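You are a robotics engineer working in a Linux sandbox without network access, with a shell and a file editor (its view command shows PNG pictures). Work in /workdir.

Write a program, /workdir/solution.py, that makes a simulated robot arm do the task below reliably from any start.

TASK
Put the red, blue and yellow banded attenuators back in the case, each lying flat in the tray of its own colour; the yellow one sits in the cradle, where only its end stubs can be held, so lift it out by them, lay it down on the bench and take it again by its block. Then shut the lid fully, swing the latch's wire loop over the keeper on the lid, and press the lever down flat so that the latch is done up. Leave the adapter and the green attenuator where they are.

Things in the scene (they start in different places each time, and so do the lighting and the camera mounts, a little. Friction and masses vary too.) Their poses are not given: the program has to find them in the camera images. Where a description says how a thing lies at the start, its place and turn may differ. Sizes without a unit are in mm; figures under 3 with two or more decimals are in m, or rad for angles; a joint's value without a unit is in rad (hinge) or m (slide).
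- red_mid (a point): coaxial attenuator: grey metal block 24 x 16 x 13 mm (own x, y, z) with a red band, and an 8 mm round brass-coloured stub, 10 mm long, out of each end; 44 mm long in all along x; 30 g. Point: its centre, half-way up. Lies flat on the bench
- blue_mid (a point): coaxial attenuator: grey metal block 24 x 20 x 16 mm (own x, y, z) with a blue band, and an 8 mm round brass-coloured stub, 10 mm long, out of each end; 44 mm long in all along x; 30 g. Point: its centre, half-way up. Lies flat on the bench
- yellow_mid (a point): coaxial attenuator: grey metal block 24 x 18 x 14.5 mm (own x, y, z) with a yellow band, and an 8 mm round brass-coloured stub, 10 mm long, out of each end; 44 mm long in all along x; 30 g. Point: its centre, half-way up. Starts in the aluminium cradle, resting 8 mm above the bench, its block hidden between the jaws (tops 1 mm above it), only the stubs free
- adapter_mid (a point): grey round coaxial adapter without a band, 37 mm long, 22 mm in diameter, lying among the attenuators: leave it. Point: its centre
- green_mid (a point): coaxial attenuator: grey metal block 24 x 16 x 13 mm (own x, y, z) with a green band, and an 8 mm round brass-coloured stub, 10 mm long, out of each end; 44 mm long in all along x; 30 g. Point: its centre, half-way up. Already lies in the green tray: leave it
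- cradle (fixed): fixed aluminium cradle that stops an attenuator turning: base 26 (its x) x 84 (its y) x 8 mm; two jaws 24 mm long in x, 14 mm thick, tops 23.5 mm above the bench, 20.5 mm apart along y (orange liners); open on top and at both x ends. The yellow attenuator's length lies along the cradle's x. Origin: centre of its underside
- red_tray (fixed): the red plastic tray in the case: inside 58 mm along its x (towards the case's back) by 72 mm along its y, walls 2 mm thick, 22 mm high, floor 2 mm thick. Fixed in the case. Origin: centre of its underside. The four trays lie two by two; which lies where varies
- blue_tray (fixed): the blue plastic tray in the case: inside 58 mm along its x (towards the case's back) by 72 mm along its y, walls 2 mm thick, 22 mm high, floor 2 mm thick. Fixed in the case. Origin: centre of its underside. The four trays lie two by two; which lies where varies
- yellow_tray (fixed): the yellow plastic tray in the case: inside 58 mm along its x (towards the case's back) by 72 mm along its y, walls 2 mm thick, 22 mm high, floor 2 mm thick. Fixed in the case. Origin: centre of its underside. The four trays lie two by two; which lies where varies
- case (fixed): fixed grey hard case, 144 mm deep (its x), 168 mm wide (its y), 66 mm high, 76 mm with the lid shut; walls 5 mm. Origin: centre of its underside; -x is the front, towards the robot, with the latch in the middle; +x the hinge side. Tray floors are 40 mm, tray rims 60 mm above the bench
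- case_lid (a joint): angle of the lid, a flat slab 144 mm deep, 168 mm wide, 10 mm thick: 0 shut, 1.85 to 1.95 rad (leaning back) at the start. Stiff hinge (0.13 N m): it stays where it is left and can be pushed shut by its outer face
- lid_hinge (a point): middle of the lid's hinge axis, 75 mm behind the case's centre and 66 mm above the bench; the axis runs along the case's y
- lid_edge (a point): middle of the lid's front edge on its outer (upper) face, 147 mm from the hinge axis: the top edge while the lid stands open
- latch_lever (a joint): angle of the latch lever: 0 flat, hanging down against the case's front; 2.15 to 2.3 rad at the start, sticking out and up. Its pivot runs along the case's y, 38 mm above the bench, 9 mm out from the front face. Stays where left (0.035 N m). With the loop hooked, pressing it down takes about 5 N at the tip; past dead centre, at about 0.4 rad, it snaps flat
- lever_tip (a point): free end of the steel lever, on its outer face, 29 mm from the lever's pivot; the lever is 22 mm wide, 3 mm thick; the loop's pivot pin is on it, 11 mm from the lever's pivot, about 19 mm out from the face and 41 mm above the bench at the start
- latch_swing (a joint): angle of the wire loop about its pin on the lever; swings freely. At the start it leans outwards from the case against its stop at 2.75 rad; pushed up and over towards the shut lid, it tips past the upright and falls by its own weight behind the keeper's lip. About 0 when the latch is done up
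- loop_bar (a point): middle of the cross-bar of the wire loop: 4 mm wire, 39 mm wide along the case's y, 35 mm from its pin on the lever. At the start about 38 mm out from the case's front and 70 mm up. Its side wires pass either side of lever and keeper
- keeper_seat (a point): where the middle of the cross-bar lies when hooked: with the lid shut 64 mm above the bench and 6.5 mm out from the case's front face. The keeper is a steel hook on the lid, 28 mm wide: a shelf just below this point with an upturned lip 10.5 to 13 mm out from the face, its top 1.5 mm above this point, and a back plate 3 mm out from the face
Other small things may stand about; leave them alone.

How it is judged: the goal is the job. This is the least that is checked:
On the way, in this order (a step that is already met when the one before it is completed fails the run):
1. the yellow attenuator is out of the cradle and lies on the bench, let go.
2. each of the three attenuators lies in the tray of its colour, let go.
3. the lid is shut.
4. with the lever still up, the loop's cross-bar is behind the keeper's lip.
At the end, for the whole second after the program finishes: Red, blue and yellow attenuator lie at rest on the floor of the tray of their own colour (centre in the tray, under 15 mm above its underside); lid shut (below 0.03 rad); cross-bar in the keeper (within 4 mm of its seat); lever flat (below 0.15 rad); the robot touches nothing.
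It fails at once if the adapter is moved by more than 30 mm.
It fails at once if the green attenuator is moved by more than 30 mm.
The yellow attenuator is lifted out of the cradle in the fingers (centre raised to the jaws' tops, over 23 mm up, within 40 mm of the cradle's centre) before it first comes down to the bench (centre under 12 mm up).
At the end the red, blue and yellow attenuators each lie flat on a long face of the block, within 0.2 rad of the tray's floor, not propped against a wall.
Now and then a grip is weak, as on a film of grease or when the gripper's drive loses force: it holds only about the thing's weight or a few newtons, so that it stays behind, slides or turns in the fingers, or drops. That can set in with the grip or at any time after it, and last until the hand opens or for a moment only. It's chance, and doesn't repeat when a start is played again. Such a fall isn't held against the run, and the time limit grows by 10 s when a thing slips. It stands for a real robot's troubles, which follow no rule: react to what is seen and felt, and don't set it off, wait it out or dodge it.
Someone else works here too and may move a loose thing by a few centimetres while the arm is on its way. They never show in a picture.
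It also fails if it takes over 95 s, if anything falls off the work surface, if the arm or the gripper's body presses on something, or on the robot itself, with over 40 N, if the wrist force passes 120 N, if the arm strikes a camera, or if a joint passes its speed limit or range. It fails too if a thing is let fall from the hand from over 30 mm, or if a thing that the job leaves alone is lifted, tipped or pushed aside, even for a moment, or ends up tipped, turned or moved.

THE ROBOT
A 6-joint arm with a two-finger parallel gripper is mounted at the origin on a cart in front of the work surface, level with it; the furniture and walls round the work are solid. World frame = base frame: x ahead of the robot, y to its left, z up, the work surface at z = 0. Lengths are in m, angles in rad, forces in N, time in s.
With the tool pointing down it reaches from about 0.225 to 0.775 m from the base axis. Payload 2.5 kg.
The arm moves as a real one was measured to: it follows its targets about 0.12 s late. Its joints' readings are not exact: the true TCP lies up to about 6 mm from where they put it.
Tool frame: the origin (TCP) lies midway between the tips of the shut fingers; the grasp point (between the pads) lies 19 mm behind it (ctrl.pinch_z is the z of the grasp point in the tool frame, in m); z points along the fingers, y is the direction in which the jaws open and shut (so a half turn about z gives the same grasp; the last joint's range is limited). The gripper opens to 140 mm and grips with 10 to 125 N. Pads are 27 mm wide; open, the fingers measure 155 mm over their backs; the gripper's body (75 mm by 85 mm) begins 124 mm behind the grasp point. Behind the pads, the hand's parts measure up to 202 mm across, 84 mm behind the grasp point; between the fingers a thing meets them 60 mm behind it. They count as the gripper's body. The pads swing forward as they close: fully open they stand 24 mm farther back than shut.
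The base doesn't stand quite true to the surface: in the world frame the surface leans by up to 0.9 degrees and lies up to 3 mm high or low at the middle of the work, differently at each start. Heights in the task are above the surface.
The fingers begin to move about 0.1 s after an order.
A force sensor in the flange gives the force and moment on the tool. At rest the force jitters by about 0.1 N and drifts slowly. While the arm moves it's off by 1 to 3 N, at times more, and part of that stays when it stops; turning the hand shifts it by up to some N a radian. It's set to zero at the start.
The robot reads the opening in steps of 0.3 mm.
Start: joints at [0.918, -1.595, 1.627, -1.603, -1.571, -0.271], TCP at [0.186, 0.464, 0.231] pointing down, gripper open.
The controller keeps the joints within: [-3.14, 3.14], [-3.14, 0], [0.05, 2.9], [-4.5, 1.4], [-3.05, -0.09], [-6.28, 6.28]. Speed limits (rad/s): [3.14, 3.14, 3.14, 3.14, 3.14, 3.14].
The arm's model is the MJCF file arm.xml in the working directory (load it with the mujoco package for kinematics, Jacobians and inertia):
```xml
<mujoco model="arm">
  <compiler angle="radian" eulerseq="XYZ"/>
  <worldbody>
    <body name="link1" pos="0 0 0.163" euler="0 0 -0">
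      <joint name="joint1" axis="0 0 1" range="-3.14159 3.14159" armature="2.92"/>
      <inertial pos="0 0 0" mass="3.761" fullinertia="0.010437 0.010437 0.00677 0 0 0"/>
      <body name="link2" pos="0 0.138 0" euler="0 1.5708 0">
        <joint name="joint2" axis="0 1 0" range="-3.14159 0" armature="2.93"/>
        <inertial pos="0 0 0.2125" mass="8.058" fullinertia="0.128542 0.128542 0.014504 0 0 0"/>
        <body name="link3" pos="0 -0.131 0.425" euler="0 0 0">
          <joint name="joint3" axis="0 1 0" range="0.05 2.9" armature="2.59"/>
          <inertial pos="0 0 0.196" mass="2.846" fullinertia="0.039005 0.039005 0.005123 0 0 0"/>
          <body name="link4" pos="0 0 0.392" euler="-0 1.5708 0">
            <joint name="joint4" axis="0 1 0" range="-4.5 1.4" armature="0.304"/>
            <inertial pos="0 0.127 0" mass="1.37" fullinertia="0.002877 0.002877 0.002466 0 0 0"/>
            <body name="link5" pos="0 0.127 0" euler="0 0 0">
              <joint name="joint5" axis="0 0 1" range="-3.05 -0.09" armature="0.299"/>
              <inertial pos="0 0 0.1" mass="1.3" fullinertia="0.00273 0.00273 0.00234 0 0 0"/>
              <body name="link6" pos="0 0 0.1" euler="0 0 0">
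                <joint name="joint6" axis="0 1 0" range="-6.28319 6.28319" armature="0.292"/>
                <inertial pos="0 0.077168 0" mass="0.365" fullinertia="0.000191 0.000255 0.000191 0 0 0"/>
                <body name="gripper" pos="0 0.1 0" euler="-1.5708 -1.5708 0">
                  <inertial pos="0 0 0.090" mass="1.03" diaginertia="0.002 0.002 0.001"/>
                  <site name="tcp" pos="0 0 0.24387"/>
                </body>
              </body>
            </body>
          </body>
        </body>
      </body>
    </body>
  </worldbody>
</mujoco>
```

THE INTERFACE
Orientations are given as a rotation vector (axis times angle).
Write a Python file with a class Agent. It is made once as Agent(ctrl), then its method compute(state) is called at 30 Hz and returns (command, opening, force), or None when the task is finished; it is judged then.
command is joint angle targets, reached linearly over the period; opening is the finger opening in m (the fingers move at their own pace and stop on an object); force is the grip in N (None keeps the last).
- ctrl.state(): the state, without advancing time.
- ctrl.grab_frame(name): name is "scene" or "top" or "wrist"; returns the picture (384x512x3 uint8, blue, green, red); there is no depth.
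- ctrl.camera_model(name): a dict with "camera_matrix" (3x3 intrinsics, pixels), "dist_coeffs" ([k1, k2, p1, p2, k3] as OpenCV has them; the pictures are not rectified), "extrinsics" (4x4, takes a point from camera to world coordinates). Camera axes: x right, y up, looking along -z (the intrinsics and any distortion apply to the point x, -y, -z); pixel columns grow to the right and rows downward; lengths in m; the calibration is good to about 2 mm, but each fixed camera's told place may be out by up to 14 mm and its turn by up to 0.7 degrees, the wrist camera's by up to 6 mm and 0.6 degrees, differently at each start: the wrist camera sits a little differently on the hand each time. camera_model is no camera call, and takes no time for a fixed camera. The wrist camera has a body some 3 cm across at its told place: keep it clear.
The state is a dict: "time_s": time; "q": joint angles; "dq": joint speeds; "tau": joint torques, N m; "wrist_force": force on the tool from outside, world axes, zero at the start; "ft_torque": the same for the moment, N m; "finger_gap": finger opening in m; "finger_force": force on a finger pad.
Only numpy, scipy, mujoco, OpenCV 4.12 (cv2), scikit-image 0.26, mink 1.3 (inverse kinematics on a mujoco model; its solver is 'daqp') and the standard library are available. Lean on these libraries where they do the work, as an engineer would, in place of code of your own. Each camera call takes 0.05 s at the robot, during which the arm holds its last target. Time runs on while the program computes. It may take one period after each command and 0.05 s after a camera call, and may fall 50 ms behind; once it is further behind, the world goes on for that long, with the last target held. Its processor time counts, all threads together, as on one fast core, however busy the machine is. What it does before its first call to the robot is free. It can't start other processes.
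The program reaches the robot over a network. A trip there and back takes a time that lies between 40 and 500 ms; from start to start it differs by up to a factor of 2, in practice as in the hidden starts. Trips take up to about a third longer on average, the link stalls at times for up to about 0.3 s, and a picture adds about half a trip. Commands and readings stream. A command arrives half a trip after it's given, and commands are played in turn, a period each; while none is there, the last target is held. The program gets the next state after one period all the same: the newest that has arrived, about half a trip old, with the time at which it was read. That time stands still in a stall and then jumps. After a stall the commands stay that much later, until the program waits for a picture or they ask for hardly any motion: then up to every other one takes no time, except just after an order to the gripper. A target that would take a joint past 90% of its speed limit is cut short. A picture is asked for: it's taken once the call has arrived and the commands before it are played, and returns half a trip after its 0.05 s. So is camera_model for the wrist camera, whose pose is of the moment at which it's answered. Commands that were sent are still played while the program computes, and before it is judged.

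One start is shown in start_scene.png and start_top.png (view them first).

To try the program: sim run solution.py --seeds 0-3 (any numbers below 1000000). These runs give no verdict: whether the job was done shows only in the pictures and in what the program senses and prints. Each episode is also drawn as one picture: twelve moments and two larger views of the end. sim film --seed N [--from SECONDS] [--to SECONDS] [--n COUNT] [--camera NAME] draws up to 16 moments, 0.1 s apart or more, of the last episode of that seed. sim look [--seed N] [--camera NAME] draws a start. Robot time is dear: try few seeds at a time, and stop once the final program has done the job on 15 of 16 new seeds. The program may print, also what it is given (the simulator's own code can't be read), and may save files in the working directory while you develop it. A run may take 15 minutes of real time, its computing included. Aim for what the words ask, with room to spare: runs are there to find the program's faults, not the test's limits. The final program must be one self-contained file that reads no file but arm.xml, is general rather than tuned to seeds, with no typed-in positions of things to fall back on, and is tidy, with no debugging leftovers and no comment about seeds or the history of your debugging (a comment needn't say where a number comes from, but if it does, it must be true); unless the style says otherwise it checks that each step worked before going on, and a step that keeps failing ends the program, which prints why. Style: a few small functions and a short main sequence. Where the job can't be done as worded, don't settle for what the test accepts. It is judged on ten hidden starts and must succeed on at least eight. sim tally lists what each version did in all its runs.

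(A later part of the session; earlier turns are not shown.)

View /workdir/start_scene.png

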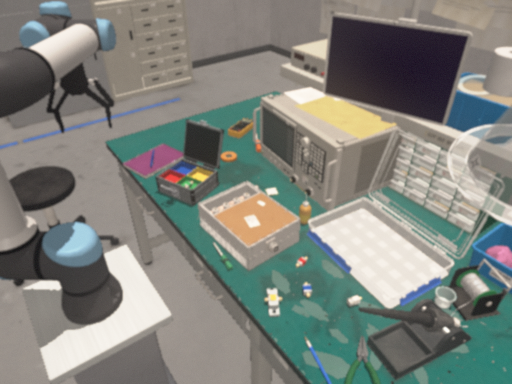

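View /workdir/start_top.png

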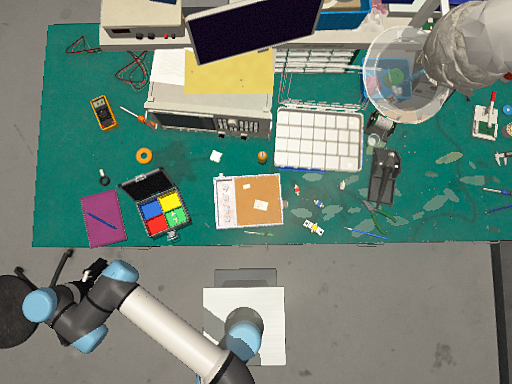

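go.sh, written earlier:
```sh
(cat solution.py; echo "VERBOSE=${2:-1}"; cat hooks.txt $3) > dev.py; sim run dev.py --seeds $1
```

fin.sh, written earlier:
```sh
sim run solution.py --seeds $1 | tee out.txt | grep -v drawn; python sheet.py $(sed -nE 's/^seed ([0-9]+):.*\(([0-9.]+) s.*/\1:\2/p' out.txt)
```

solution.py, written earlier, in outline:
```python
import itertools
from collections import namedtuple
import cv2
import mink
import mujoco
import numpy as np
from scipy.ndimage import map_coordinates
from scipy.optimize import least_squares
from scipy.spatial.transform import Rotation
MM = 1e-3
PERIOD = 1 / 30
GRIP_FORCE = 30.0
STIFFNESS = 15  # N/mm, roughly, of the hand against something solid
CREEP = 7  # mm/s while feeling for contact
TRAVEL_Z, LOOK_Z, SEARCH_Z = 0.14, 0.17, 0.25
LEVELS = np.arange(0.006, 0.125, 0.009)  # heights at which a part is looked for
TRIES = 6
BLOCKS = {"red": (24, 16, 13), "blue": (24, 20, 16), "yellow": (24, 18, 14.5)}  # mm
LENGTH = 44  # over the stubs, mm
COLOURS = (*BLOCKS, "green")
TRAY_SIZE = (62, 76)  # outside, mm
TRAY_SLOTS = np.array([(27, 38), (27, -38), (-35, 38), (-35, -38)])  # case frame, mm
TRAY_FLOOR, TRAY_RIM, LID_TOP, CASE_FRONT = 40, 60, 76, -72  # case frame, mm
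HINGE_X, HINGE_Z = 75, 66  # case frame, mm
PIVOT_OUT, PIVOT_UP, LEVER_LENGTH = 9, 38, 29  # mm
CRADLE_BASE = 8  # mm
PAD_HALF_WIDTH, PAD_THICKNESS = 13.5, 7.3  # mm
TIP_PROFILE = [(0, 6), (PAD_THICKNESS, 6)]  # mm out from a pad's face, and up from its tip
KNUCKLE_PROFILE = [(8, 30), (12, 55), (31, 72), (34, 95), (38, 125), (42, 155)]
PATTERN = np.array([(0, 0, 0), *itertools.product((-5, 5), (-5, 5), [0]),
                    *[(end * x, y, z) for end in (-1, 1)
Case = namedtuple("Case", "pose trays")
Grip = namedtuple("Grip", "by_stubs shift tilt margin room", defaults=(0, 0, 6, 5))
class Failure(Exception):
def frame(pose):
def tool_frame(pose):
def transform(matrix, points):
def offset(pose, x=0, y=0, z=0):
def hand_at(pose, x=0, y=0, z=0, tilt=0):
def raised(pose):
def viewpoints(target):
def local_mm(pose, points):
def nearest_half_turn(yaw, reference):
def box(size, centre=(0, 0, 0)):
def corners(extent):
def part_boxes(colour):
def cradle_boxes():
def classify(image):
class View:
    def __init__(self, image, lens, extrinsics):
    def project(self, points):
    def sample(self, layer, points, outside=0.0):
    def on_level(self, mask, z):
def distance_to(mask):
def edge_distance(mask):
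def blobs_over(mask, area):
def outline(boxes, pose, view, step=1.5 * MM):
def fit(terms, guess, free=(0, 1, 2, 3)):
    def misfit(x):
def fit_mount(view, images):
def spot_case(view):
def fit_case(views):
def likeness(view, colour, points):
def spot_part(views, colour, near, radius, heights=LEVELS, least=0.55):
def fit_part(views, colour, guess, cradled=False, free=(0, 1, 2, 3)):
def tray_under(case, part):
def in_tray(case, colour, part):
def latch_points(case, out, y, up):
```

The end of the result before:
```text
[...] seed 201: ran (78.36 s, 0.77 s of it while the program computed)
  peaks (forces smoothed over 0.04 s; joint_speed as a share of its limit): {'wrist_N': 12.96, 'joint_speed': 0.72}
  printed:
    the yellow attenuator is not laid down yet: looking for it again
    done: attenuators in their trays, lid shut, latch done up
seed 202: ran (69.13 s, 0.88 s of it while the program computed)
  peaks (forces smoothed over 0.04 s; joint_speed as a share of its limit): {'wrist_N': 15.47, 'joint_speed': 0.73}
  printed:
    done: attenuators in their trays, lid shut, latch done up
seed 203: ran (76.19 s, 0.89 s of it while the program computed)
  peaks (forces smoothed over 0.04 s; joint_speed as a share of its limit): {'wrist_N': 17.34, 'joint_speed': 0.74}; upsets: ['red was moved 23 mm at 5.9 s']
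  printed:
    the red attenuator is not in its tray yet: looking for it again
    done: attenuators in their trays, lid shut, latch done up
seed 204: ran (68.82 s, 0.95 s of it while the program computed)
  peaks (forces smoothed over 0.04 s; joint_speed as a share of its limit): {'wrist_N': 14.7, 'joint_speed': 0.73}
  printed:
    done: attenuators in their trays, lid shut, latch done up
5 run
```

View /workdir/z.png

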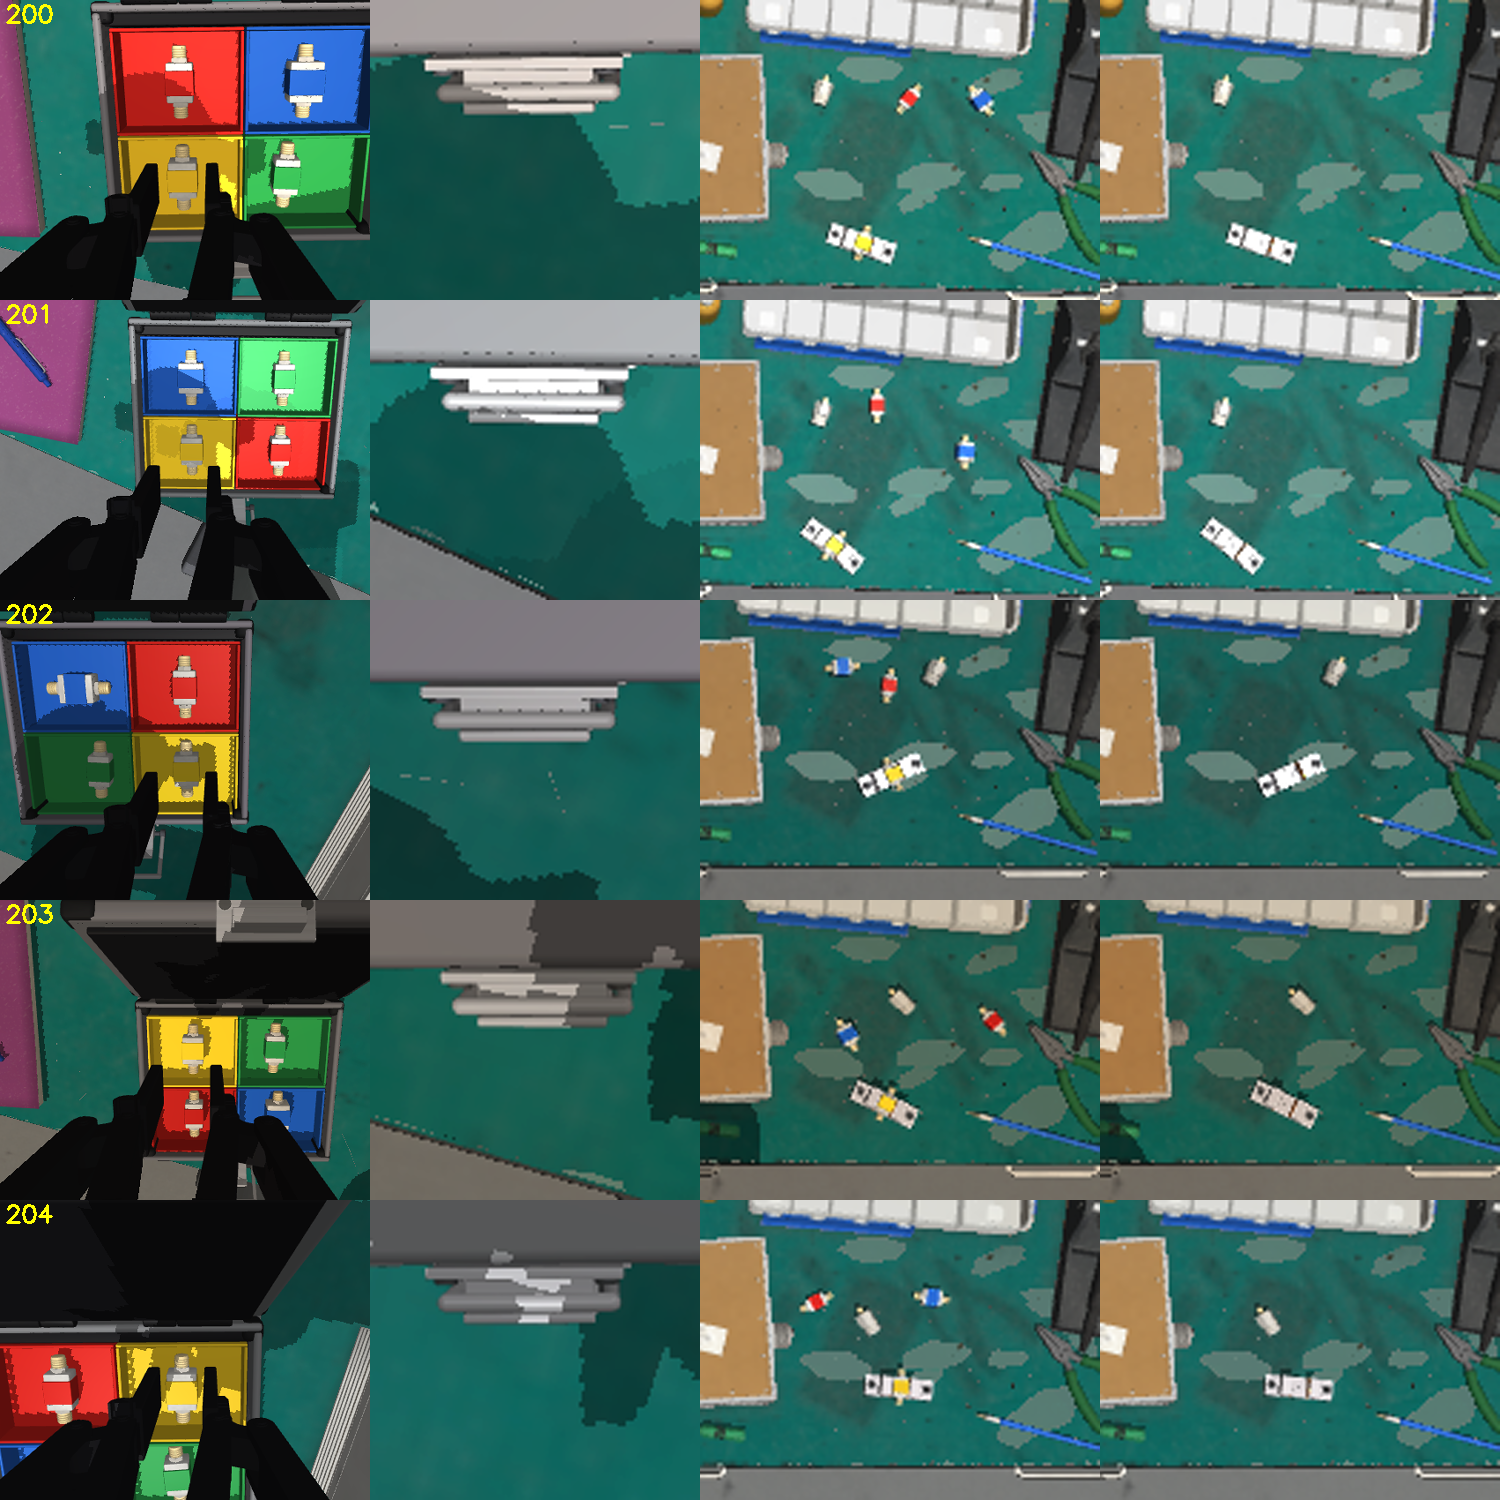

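```bash
cd /workdir; cat > strips.py <<'E'
import sys,subprocess,cv2,numpy as np
o=[]
for a in sys.argv[1:]:
    s,t0,t1,n=a.split(':');im=cv2.imread(subprocess.run(f'sim film --seed {s} --from {t0} --to {t1} --n {n} --camera wrist',shell=True,capture_output=True,text=True).stdout.split('picture: ')[1].strip());cv2.putText(im,s,(5,45),0,.8,(0,255,255),2);o.append(im)
cv2.imwrite('z2.png',np.vstack(o))
E
python strips.py 201:35.5:42:8 203:6:13:8 204:27.5:31:4; sed -i 's/T-18.0/T-17.7/' sheet.py; sh fin.sh 205-210
```

View /workdir/z2.png

View /workdir/z.png

```text
seed 205: ran (80.97 s, 0.82 s of it while the program computed)
  peaks (forces smoothed over 0.04 s; joint_speed as a share of its limit): {'wrist_N': 17.75, 'joint_speed': 0.73}; upsets: ['red was moved 21 mm at 4.8 s']
  printed:
    the yellow attenuator is not in its tray yet: looking for it again
    done: attenuators in their trays, lid shut, latch done up
seed 206: ran (76.81 s, 0.8 s of it while the program computed)
  peaks (forces smoothed over 0.04 s; joint_speed as a share of its limit): {'wrist_N': 25.45, 'joint_speed': 0.73}; upsets: ['red was moved 22 mm at 5.4 s']
  printed:
    the red attenuator is not in its tray yet: looking for it again
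    done: attenuators in their trays, lid shut, latch done up
seed 207: ran (67.61 s, 0.76 s of it while the program computed)
  peaks (forces smoothed over 0.04 s; joint_speed as a share of its limit): {'wrist_N': 24.75, 'joint_speed': 0.73}; upsets: ['red was moved 16 mm at 4.2 s']
  printed:
    done: attenuators in their trays, lid shut, latch done up
seed 208: ran (70.74 s, 0.62 s of it while the program computed)
  peaks (forces smoothed over 0.04 s; joint_speed as a share of its limit): {'wrist_N': 18.95, 'joint_speed': 0.73}
  printed:
    done: attenuators in their trays, lid shut, latch done up
seed 209: ran (74.43 s, 0.62 s of it while the program computed)
  peaks (forces smoothed over 0.04 s; joint_speed as a share of its limit): {'wrist_N': 16.28, 'joint_speed': 0.73}
  printed:
    done: attenuators in their trays, lid shut, latch done up
seed 210: ran (72.51 s, 0.66 s of it while the program computed)
  peaks (forces smoothed over 0.04 s; joint_speed as a share of its limit): {'wrist_N': 22.66, 'joint_speed': 0.73}; upsets: ['red was moved 23 mm at 4.7 s']
  printed:
    done: attenuators in their trays, lid shut, latch done up
6 run
```

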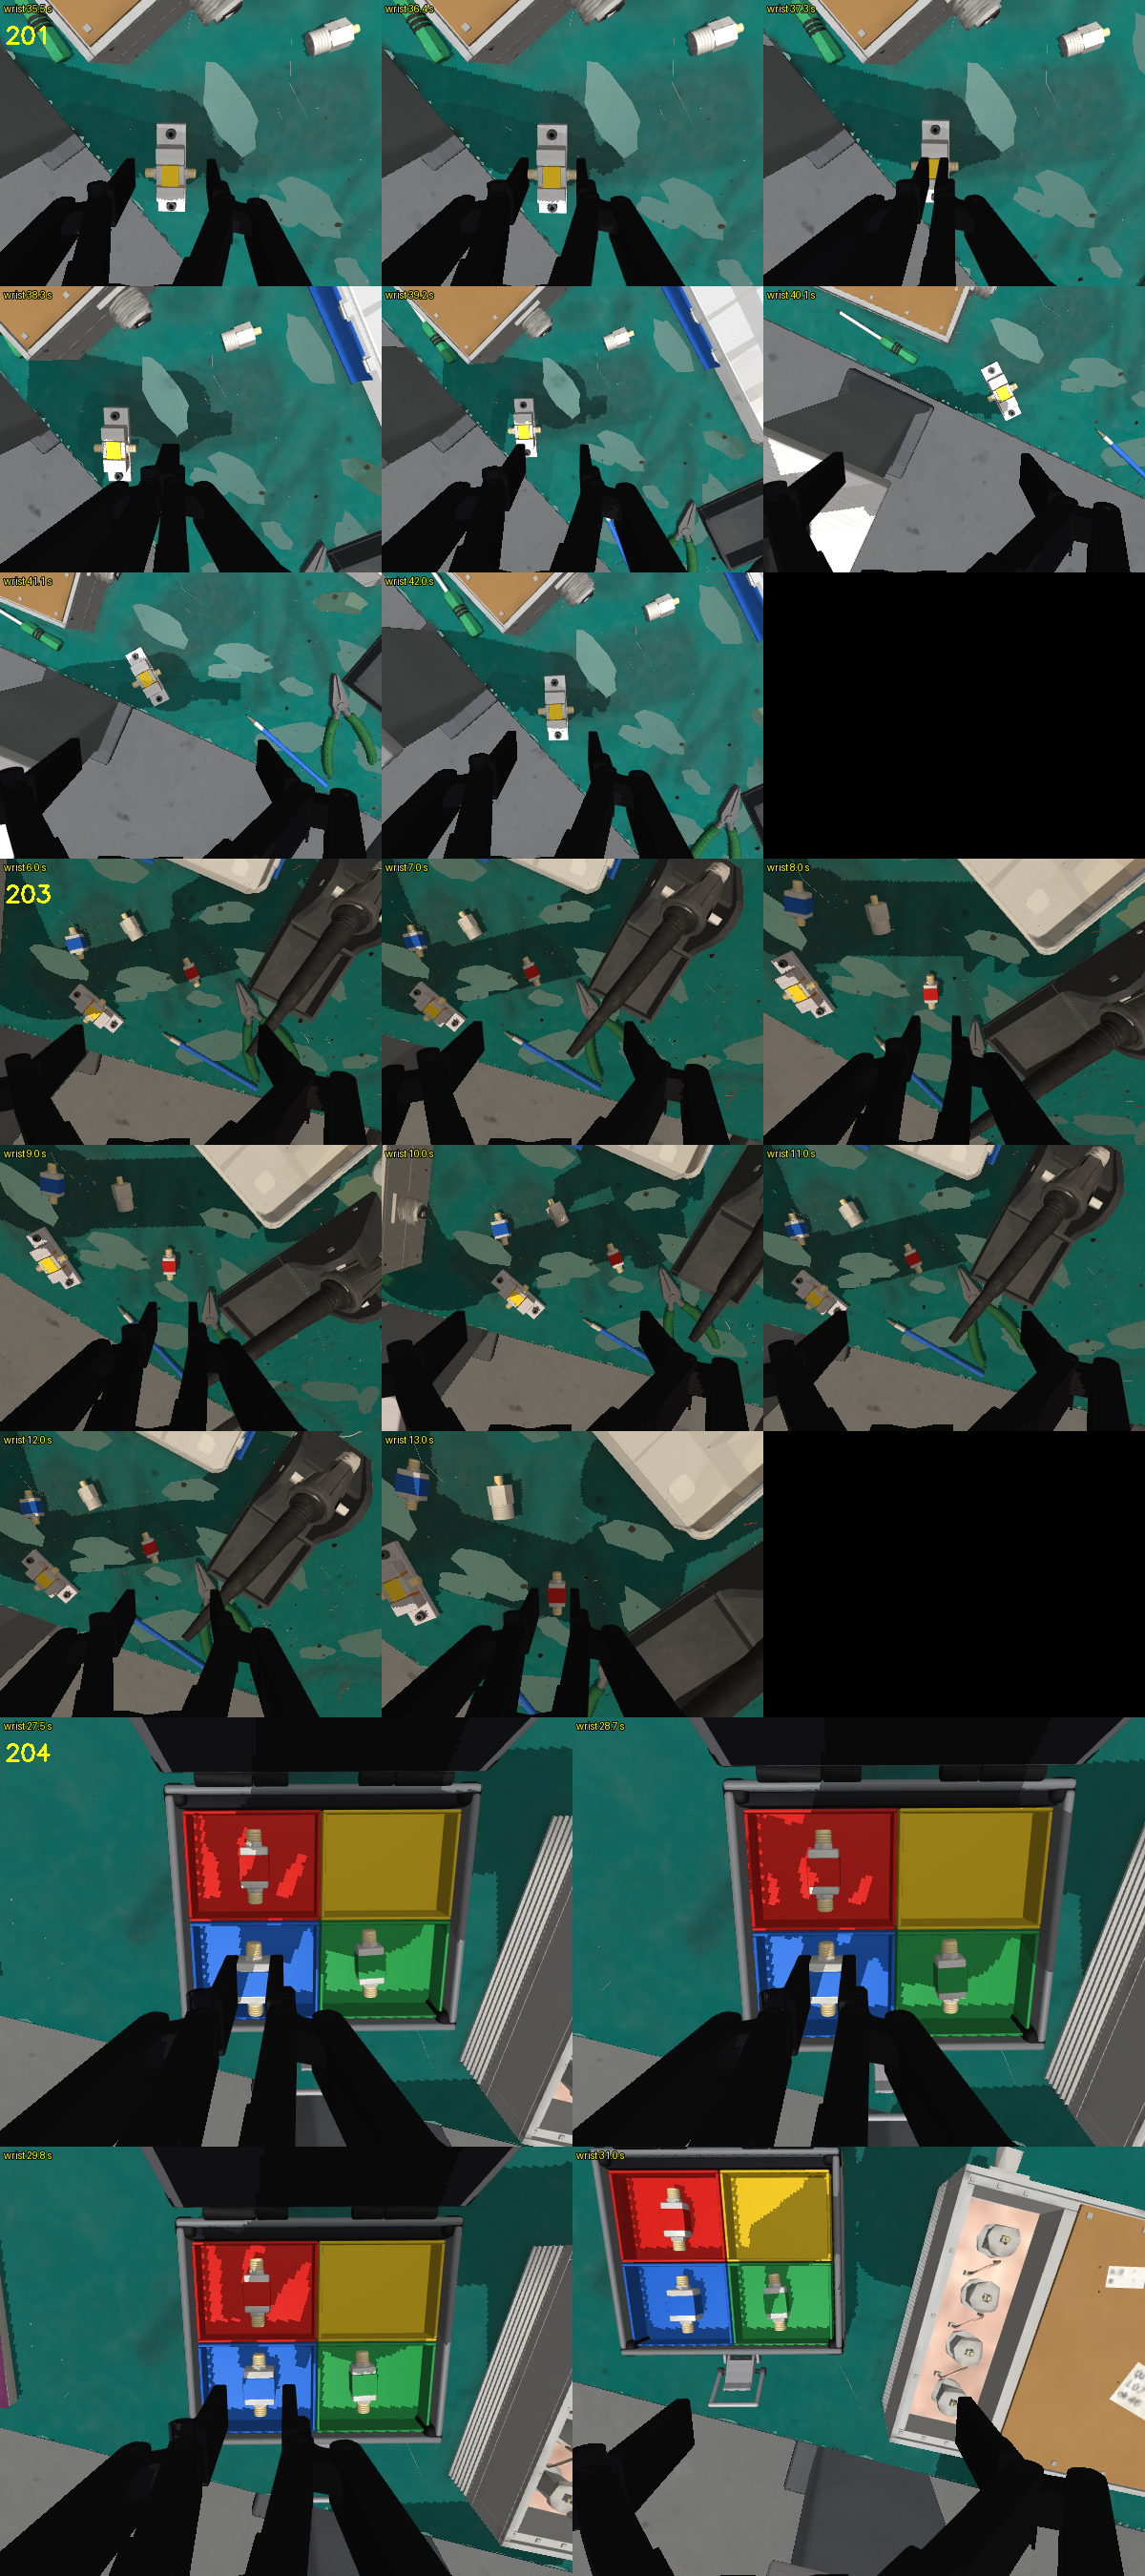

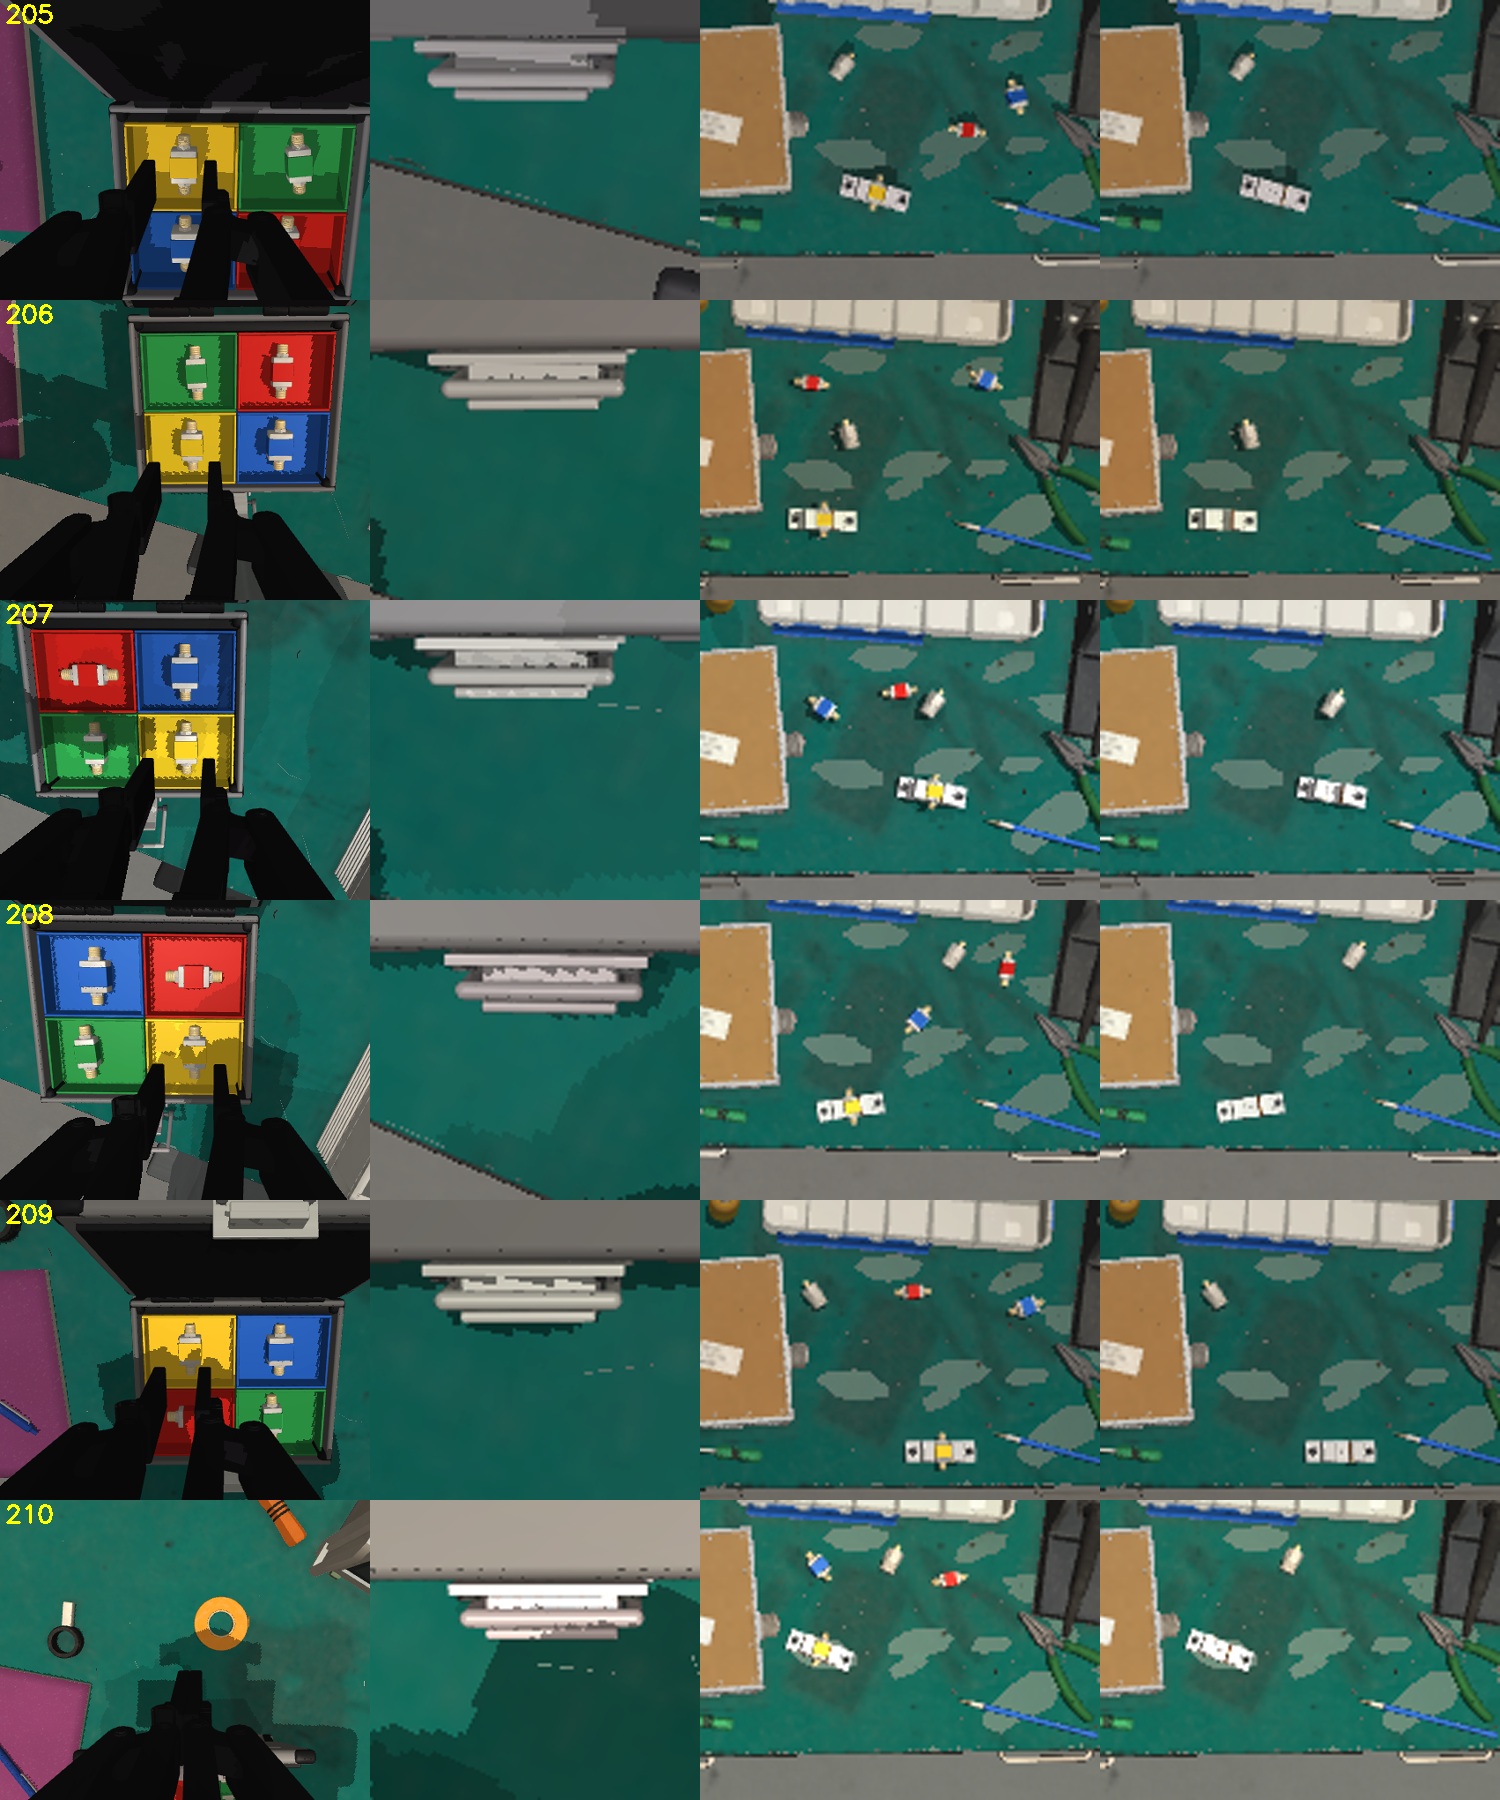

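```bash
cd /workdir; python strips.py 205:46:55:12 206:5:12:8 210:52.5:54.5:6; cat > a8.py <<'E'
import pickle
from solution import *
R=pickle.load(open('d/r21861913.pk','rb'))['rec']
for d in(.012,.016,.022):
    o=[]
    for a in np.arange(0,6.28,.3):
        E=R[4]['E'].copy();E[:2,3]+=d*np.array([np.cos(a),np.sin(a)])
        m=measure([View(R[4]['im'],R[4]['lens'],E),View(R[5]['im'],R[5]['lens'],R[5]['E'])],'red',R[6]['pose']);o.append(m and round(m[0][2]*1000))
    print(d,o)
E
python a8.py
```

View /workdir/z2.png

```text
0.012 [12, 30, 22, 14, 8, -1, -22, -23, -24, -19, -6, -3, None, 23, 7, 30, 38, 43, 45, 46, 14]
0.016 [None, None, None, None, None, -8, None, None, None, None, None, None, None, None, None, 11, 47, 54, 58, None, 20]
0.022 [None, None, None, None, None, None, None, None, None, None, None, None, None, None, None, None, 48, 72, None, None, None]
```

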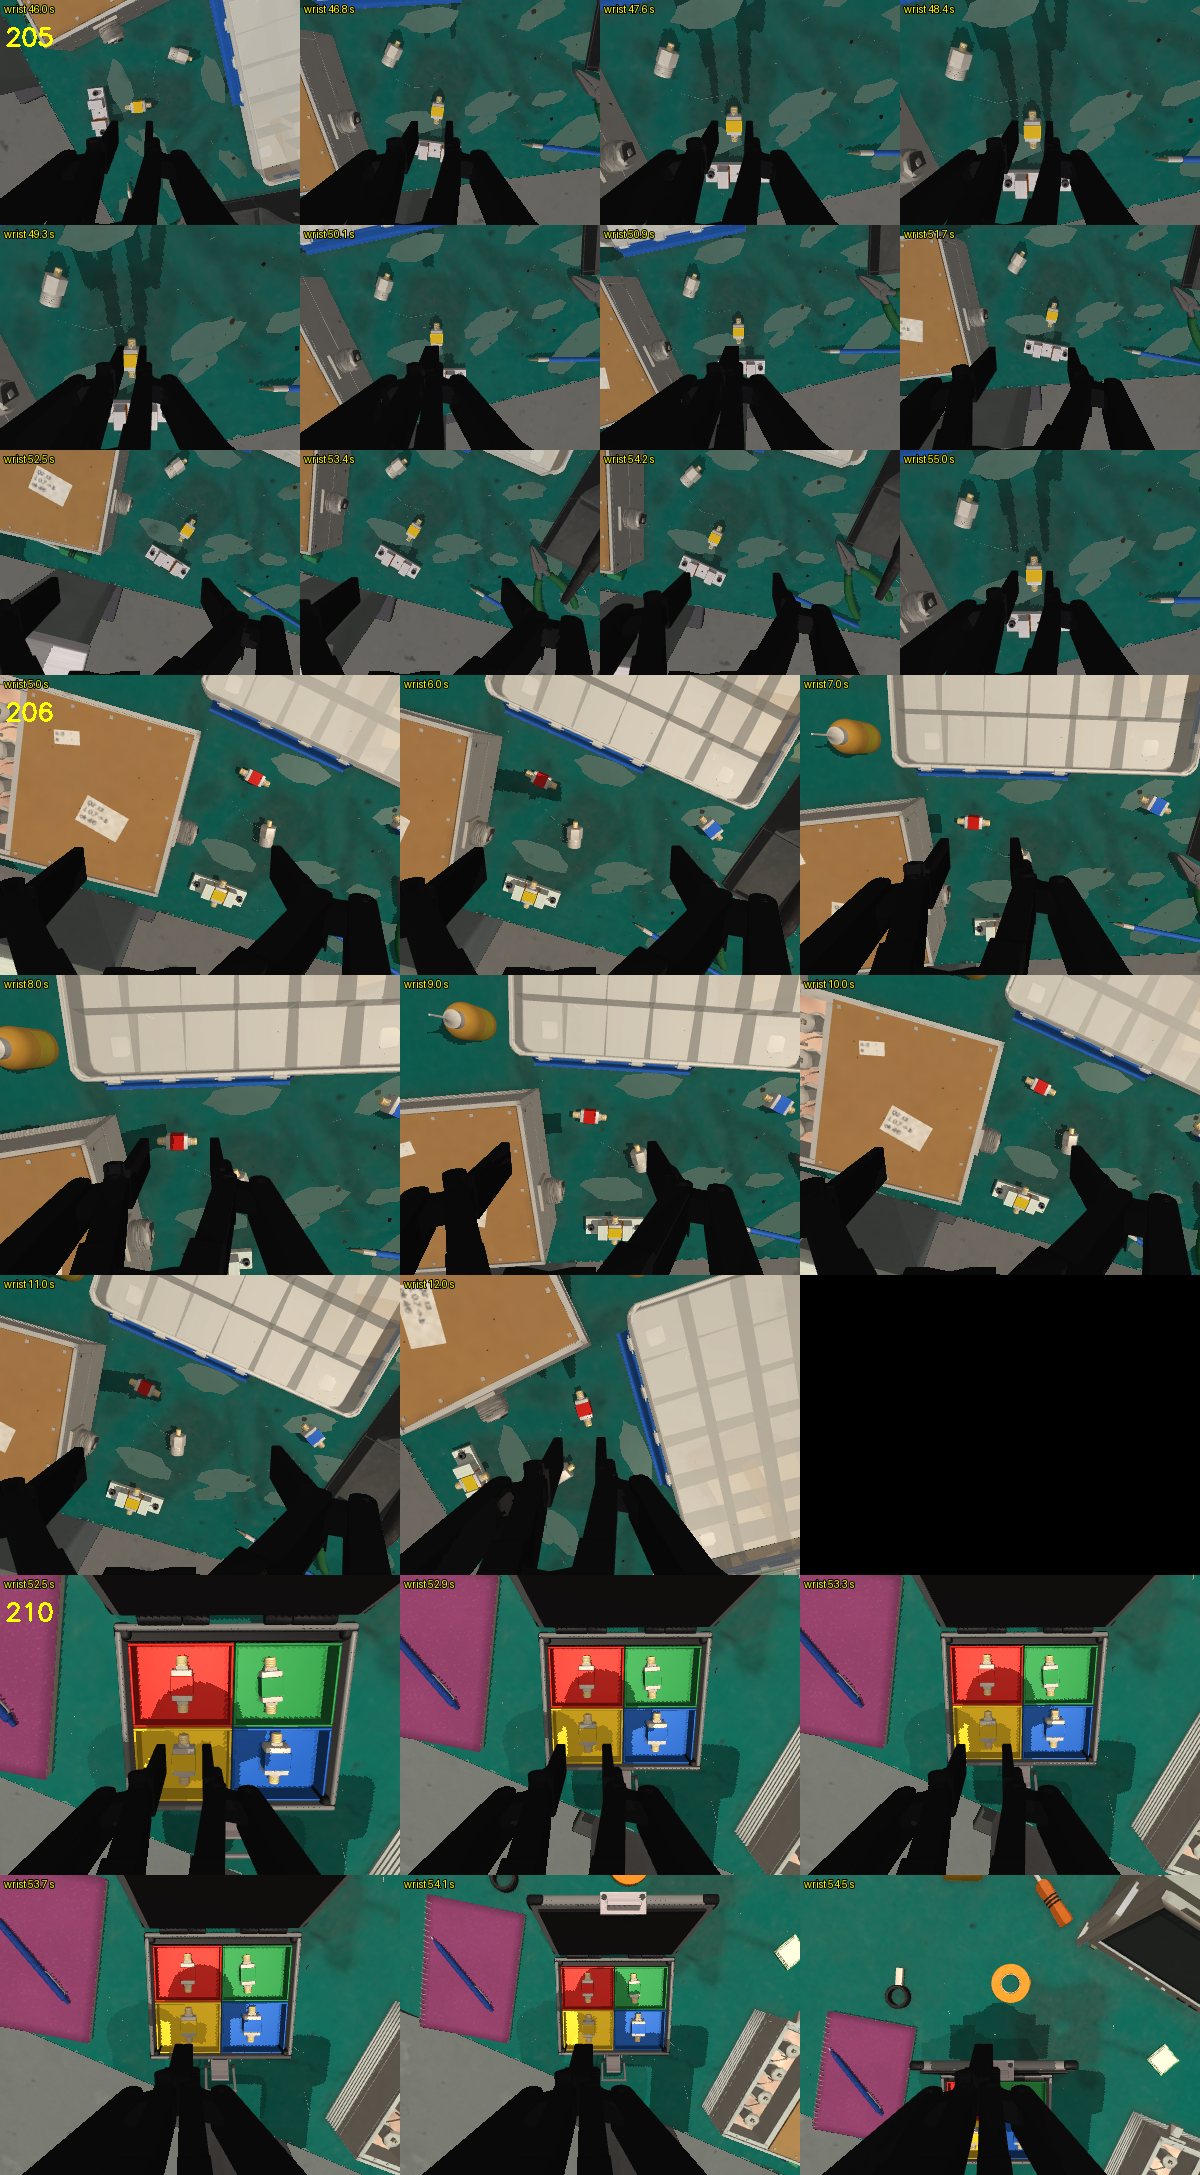

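```bash
cd /workdir; sh fin.sh 211-215; md5sum solution.py; sim tally | tail -20
```

View /workdir/z.png

```text
seed 211: ran (71.24 s, 0.69 s of it while the program computed)
  peaks (forces smoothed over 0.04 s; joint_speed as a share of its limit): {'wrist_N': 14.78, 'joint_speed': 0.73}; upsets: ['red was moved 22 mm at 4.6 s']
  printed:
    done: attenuators in their trays, lid shut, latch done up
seed 212: ran (70.08 s, 0.77 s of it while the program computed)
  peaks (forces smoothed over 0.04 s; joint_speed as a share of its limit): {'wrist_N': 15.63, 'joint_speed': 0.73}
  printed:
    done: attenuators in their trays, lid shut, latch done up
seed 213: ran (71.03 s, 0.59 s of it while the program computed)
  peaks (forces smoothed over 0.04 s; joint_speed as a share of its limit): {'wrist_N': 24.79, 'joint_speed': 0.73}
  printed:
    done: attenuators in their trays, lid shut, latch done up
seed 214: ran (69.03 s, 0.63 s of it while the program computed)
  peaks (forces smoothed over 0.04 s; joint_speed as a share of its limit): {'wrist_N': 12.15, 'joint_speed': 0.73}; upsets: ['red was moved 24 mm at 4.0 s']
  printed:
    done: attenuators in their trays, lid shut, latch done up
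seed 215: ran (77.85 s, 1.07 s of it while the program computed)
  peaks (forces smoothed over 0.04 s; joint_speed as a share of its limit): {'wrist_N': 44.12, 'joint_speed': 0.7}; upsets: ['red was moved 25 mm at 4.0 s']
  printed:
    the yellow attenuator is not laid down yet: looking for it again
    done: attenuators in their trays, lid shut, latch done up
5 run
31cc955722366b51902bb8d58a5f80b1  solution.py
versions 1-3: 3 runs
version 4, dev.py: 1 runs, on seeds 2; peak wrist force 24 N, highest fall 0 mm, largest shift of a thing to be left alone 19 mm
version 5, dev.py: 2 runs, on seeds 1,3; peak wrist force 15 N, highest fall 0 mm, largest shift of a thing to be left alone 19 mm
version 6, dev.py: 1 runs, on seeds 1; peak wrist force 14 N, highest fall 0 mm, largest shift of a thing to be left alone 19 mm
version 7, dev.py: 1 runs, on seeds 4; peak wrist force 22 N, highest fall 28 mm, largest shift of a thing to be left alone 19 mm
version 8, dev.py: 1 runs, on seeds 5; peak wrist force 21 N, highest fall 0 mm, largest shift of a thing to be left alone 19 mm
version 9, dev.py: 1 runs, on seeds 7; peak wrist force 123 N, highest fall 62 mm, largest shift of a thing to be left alone 19 mm
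version 10, dev.py: 1 runs, on seeds 7; peak wrist force 18 N, highest fall 63 mm, largest shift of a thing to be left alone 19 mm
version 11, dev.py: 1 runs, on seeds 6; peak wrist force 18 N, highest fall 0 mm, largest shift of a thing to be left alone 19 mm
version 12, solution.py: 10 runs, on seeds 100-109; peak wrist force 36 N, highest fall 0 mm, largest shift of a thing to be left alone 19 mm
version 13, dev.py: 1 runs, on seeds 107; peak wrist force 39 N, highest fall 0 mm, largest shift of a thing to be left alone 19 mm
version 14, dev.py: 1 runs, on seeds 107; peak wrist force 22 N, highest fall 0 mm, largest shift of a thing to be left alone 19 mm
version 15, solution.py as it stands: 16 runs, on seeds 200-215; peak wrist force 44 N, highest fall 0 mm, largest shift of a thing to be left alone 19 mm
```

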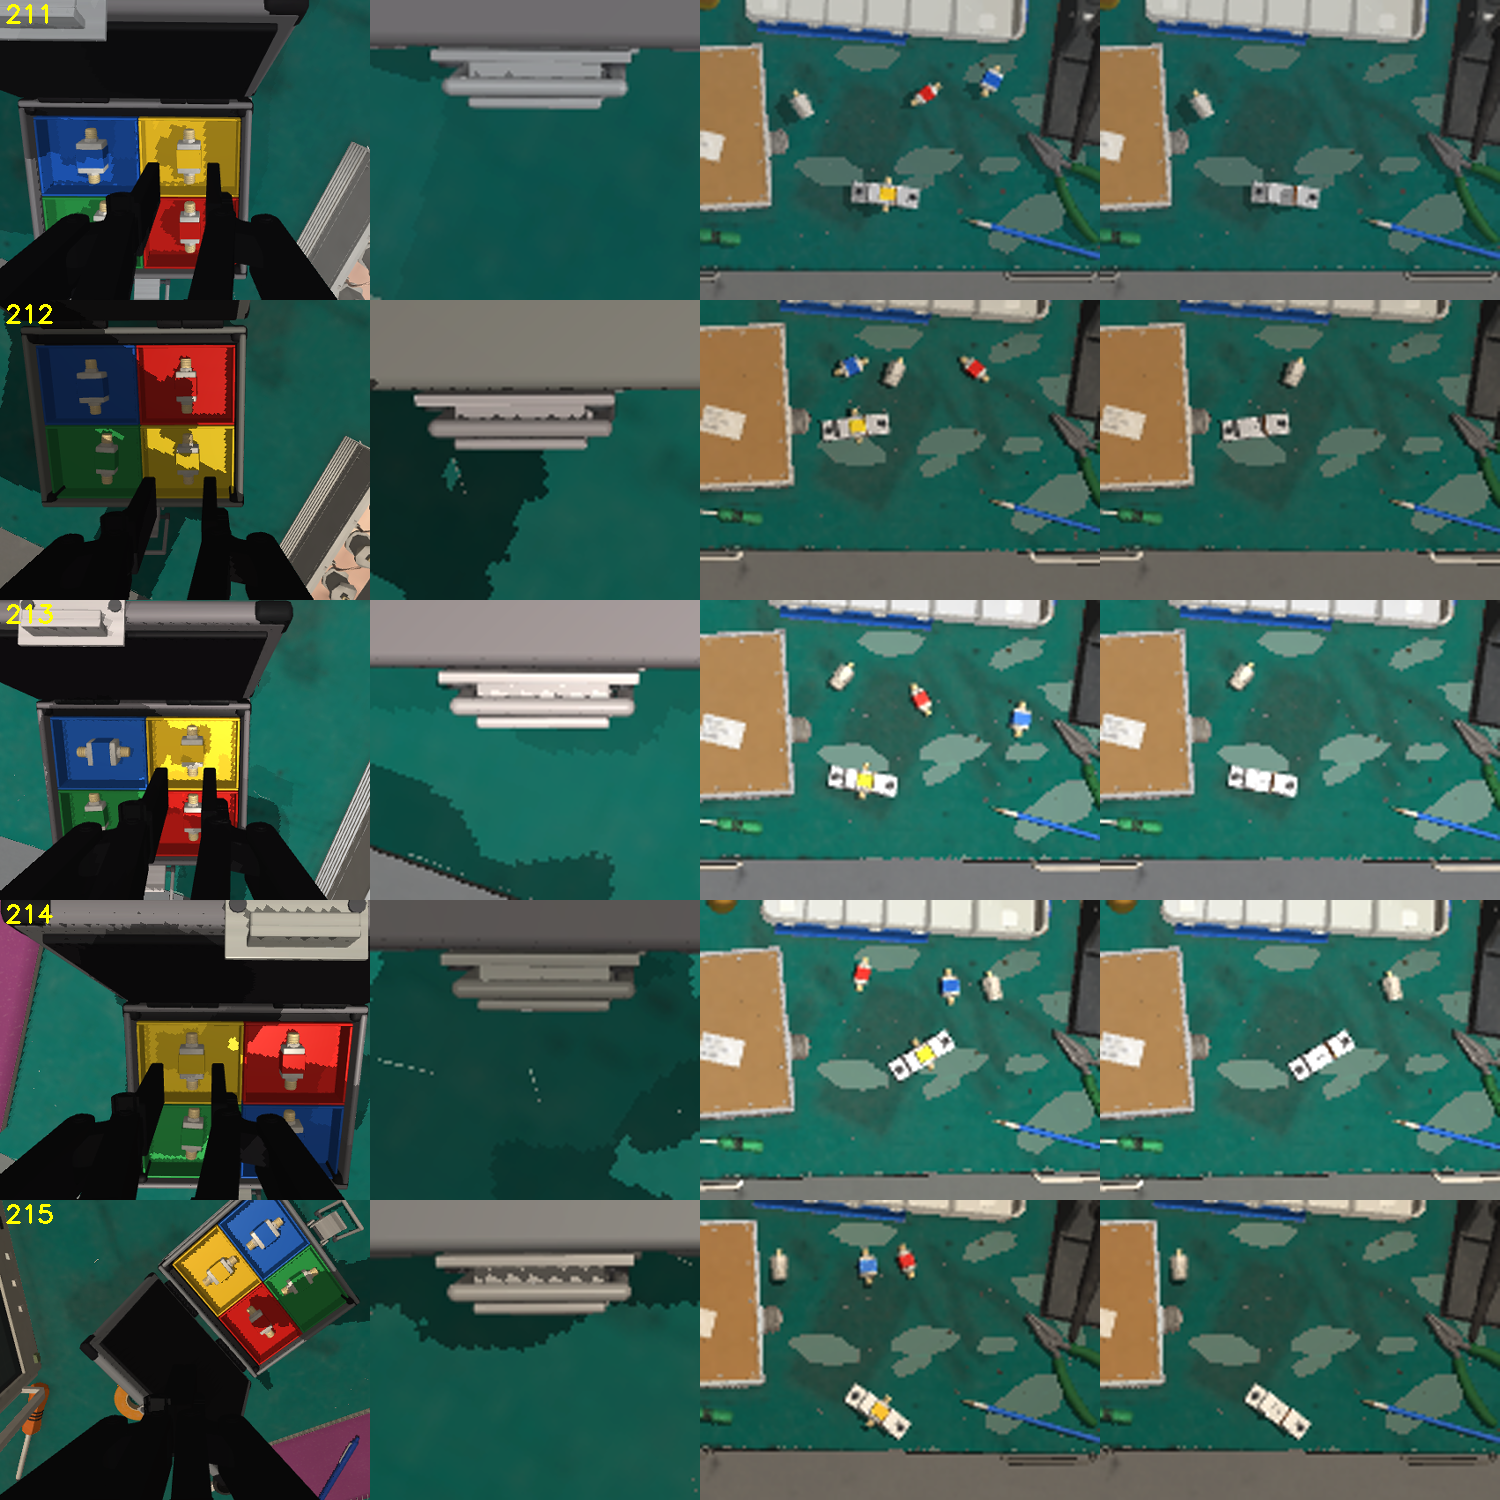

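```bash
cd /workdir; python strips.py 215:37:52:16 215:53:63:12
```

View /workdir/z2.png

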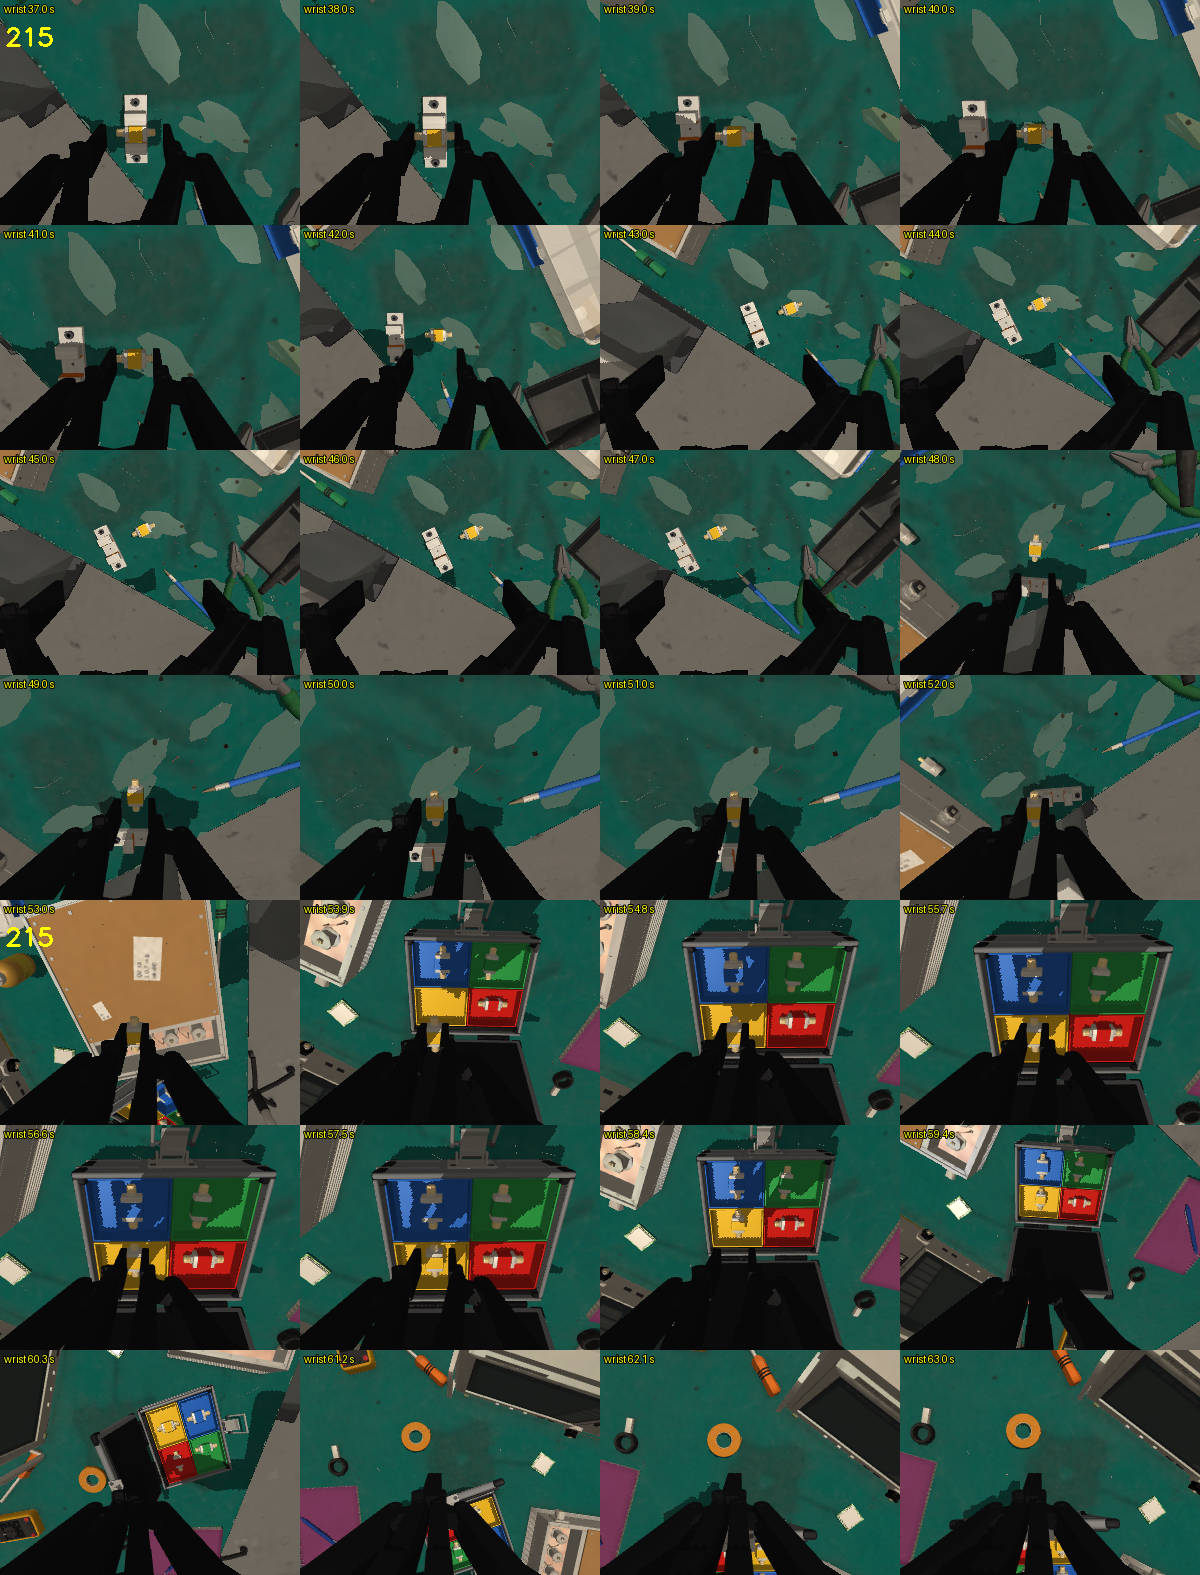

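```bash
cd /workdir; rm -rf d __pycache__ a[1-8].py base.py dev.py ed.py ends.py fin.sh go.sh hooks.txt inj?.txt lg.py masks.py out.txt p1.txt probe?.py sheet.py show.py strips.py vis.py z.png z2.png; ls; md5sum solution.py; grep -niE "seed|debug|pickle|imwrite|open\(" solution.py
```

```text
arm.xml
pics
solution.py
start_scene.png
start_top.png
31cc955722366b51902bb8d58a5f80b1  solution.py
```

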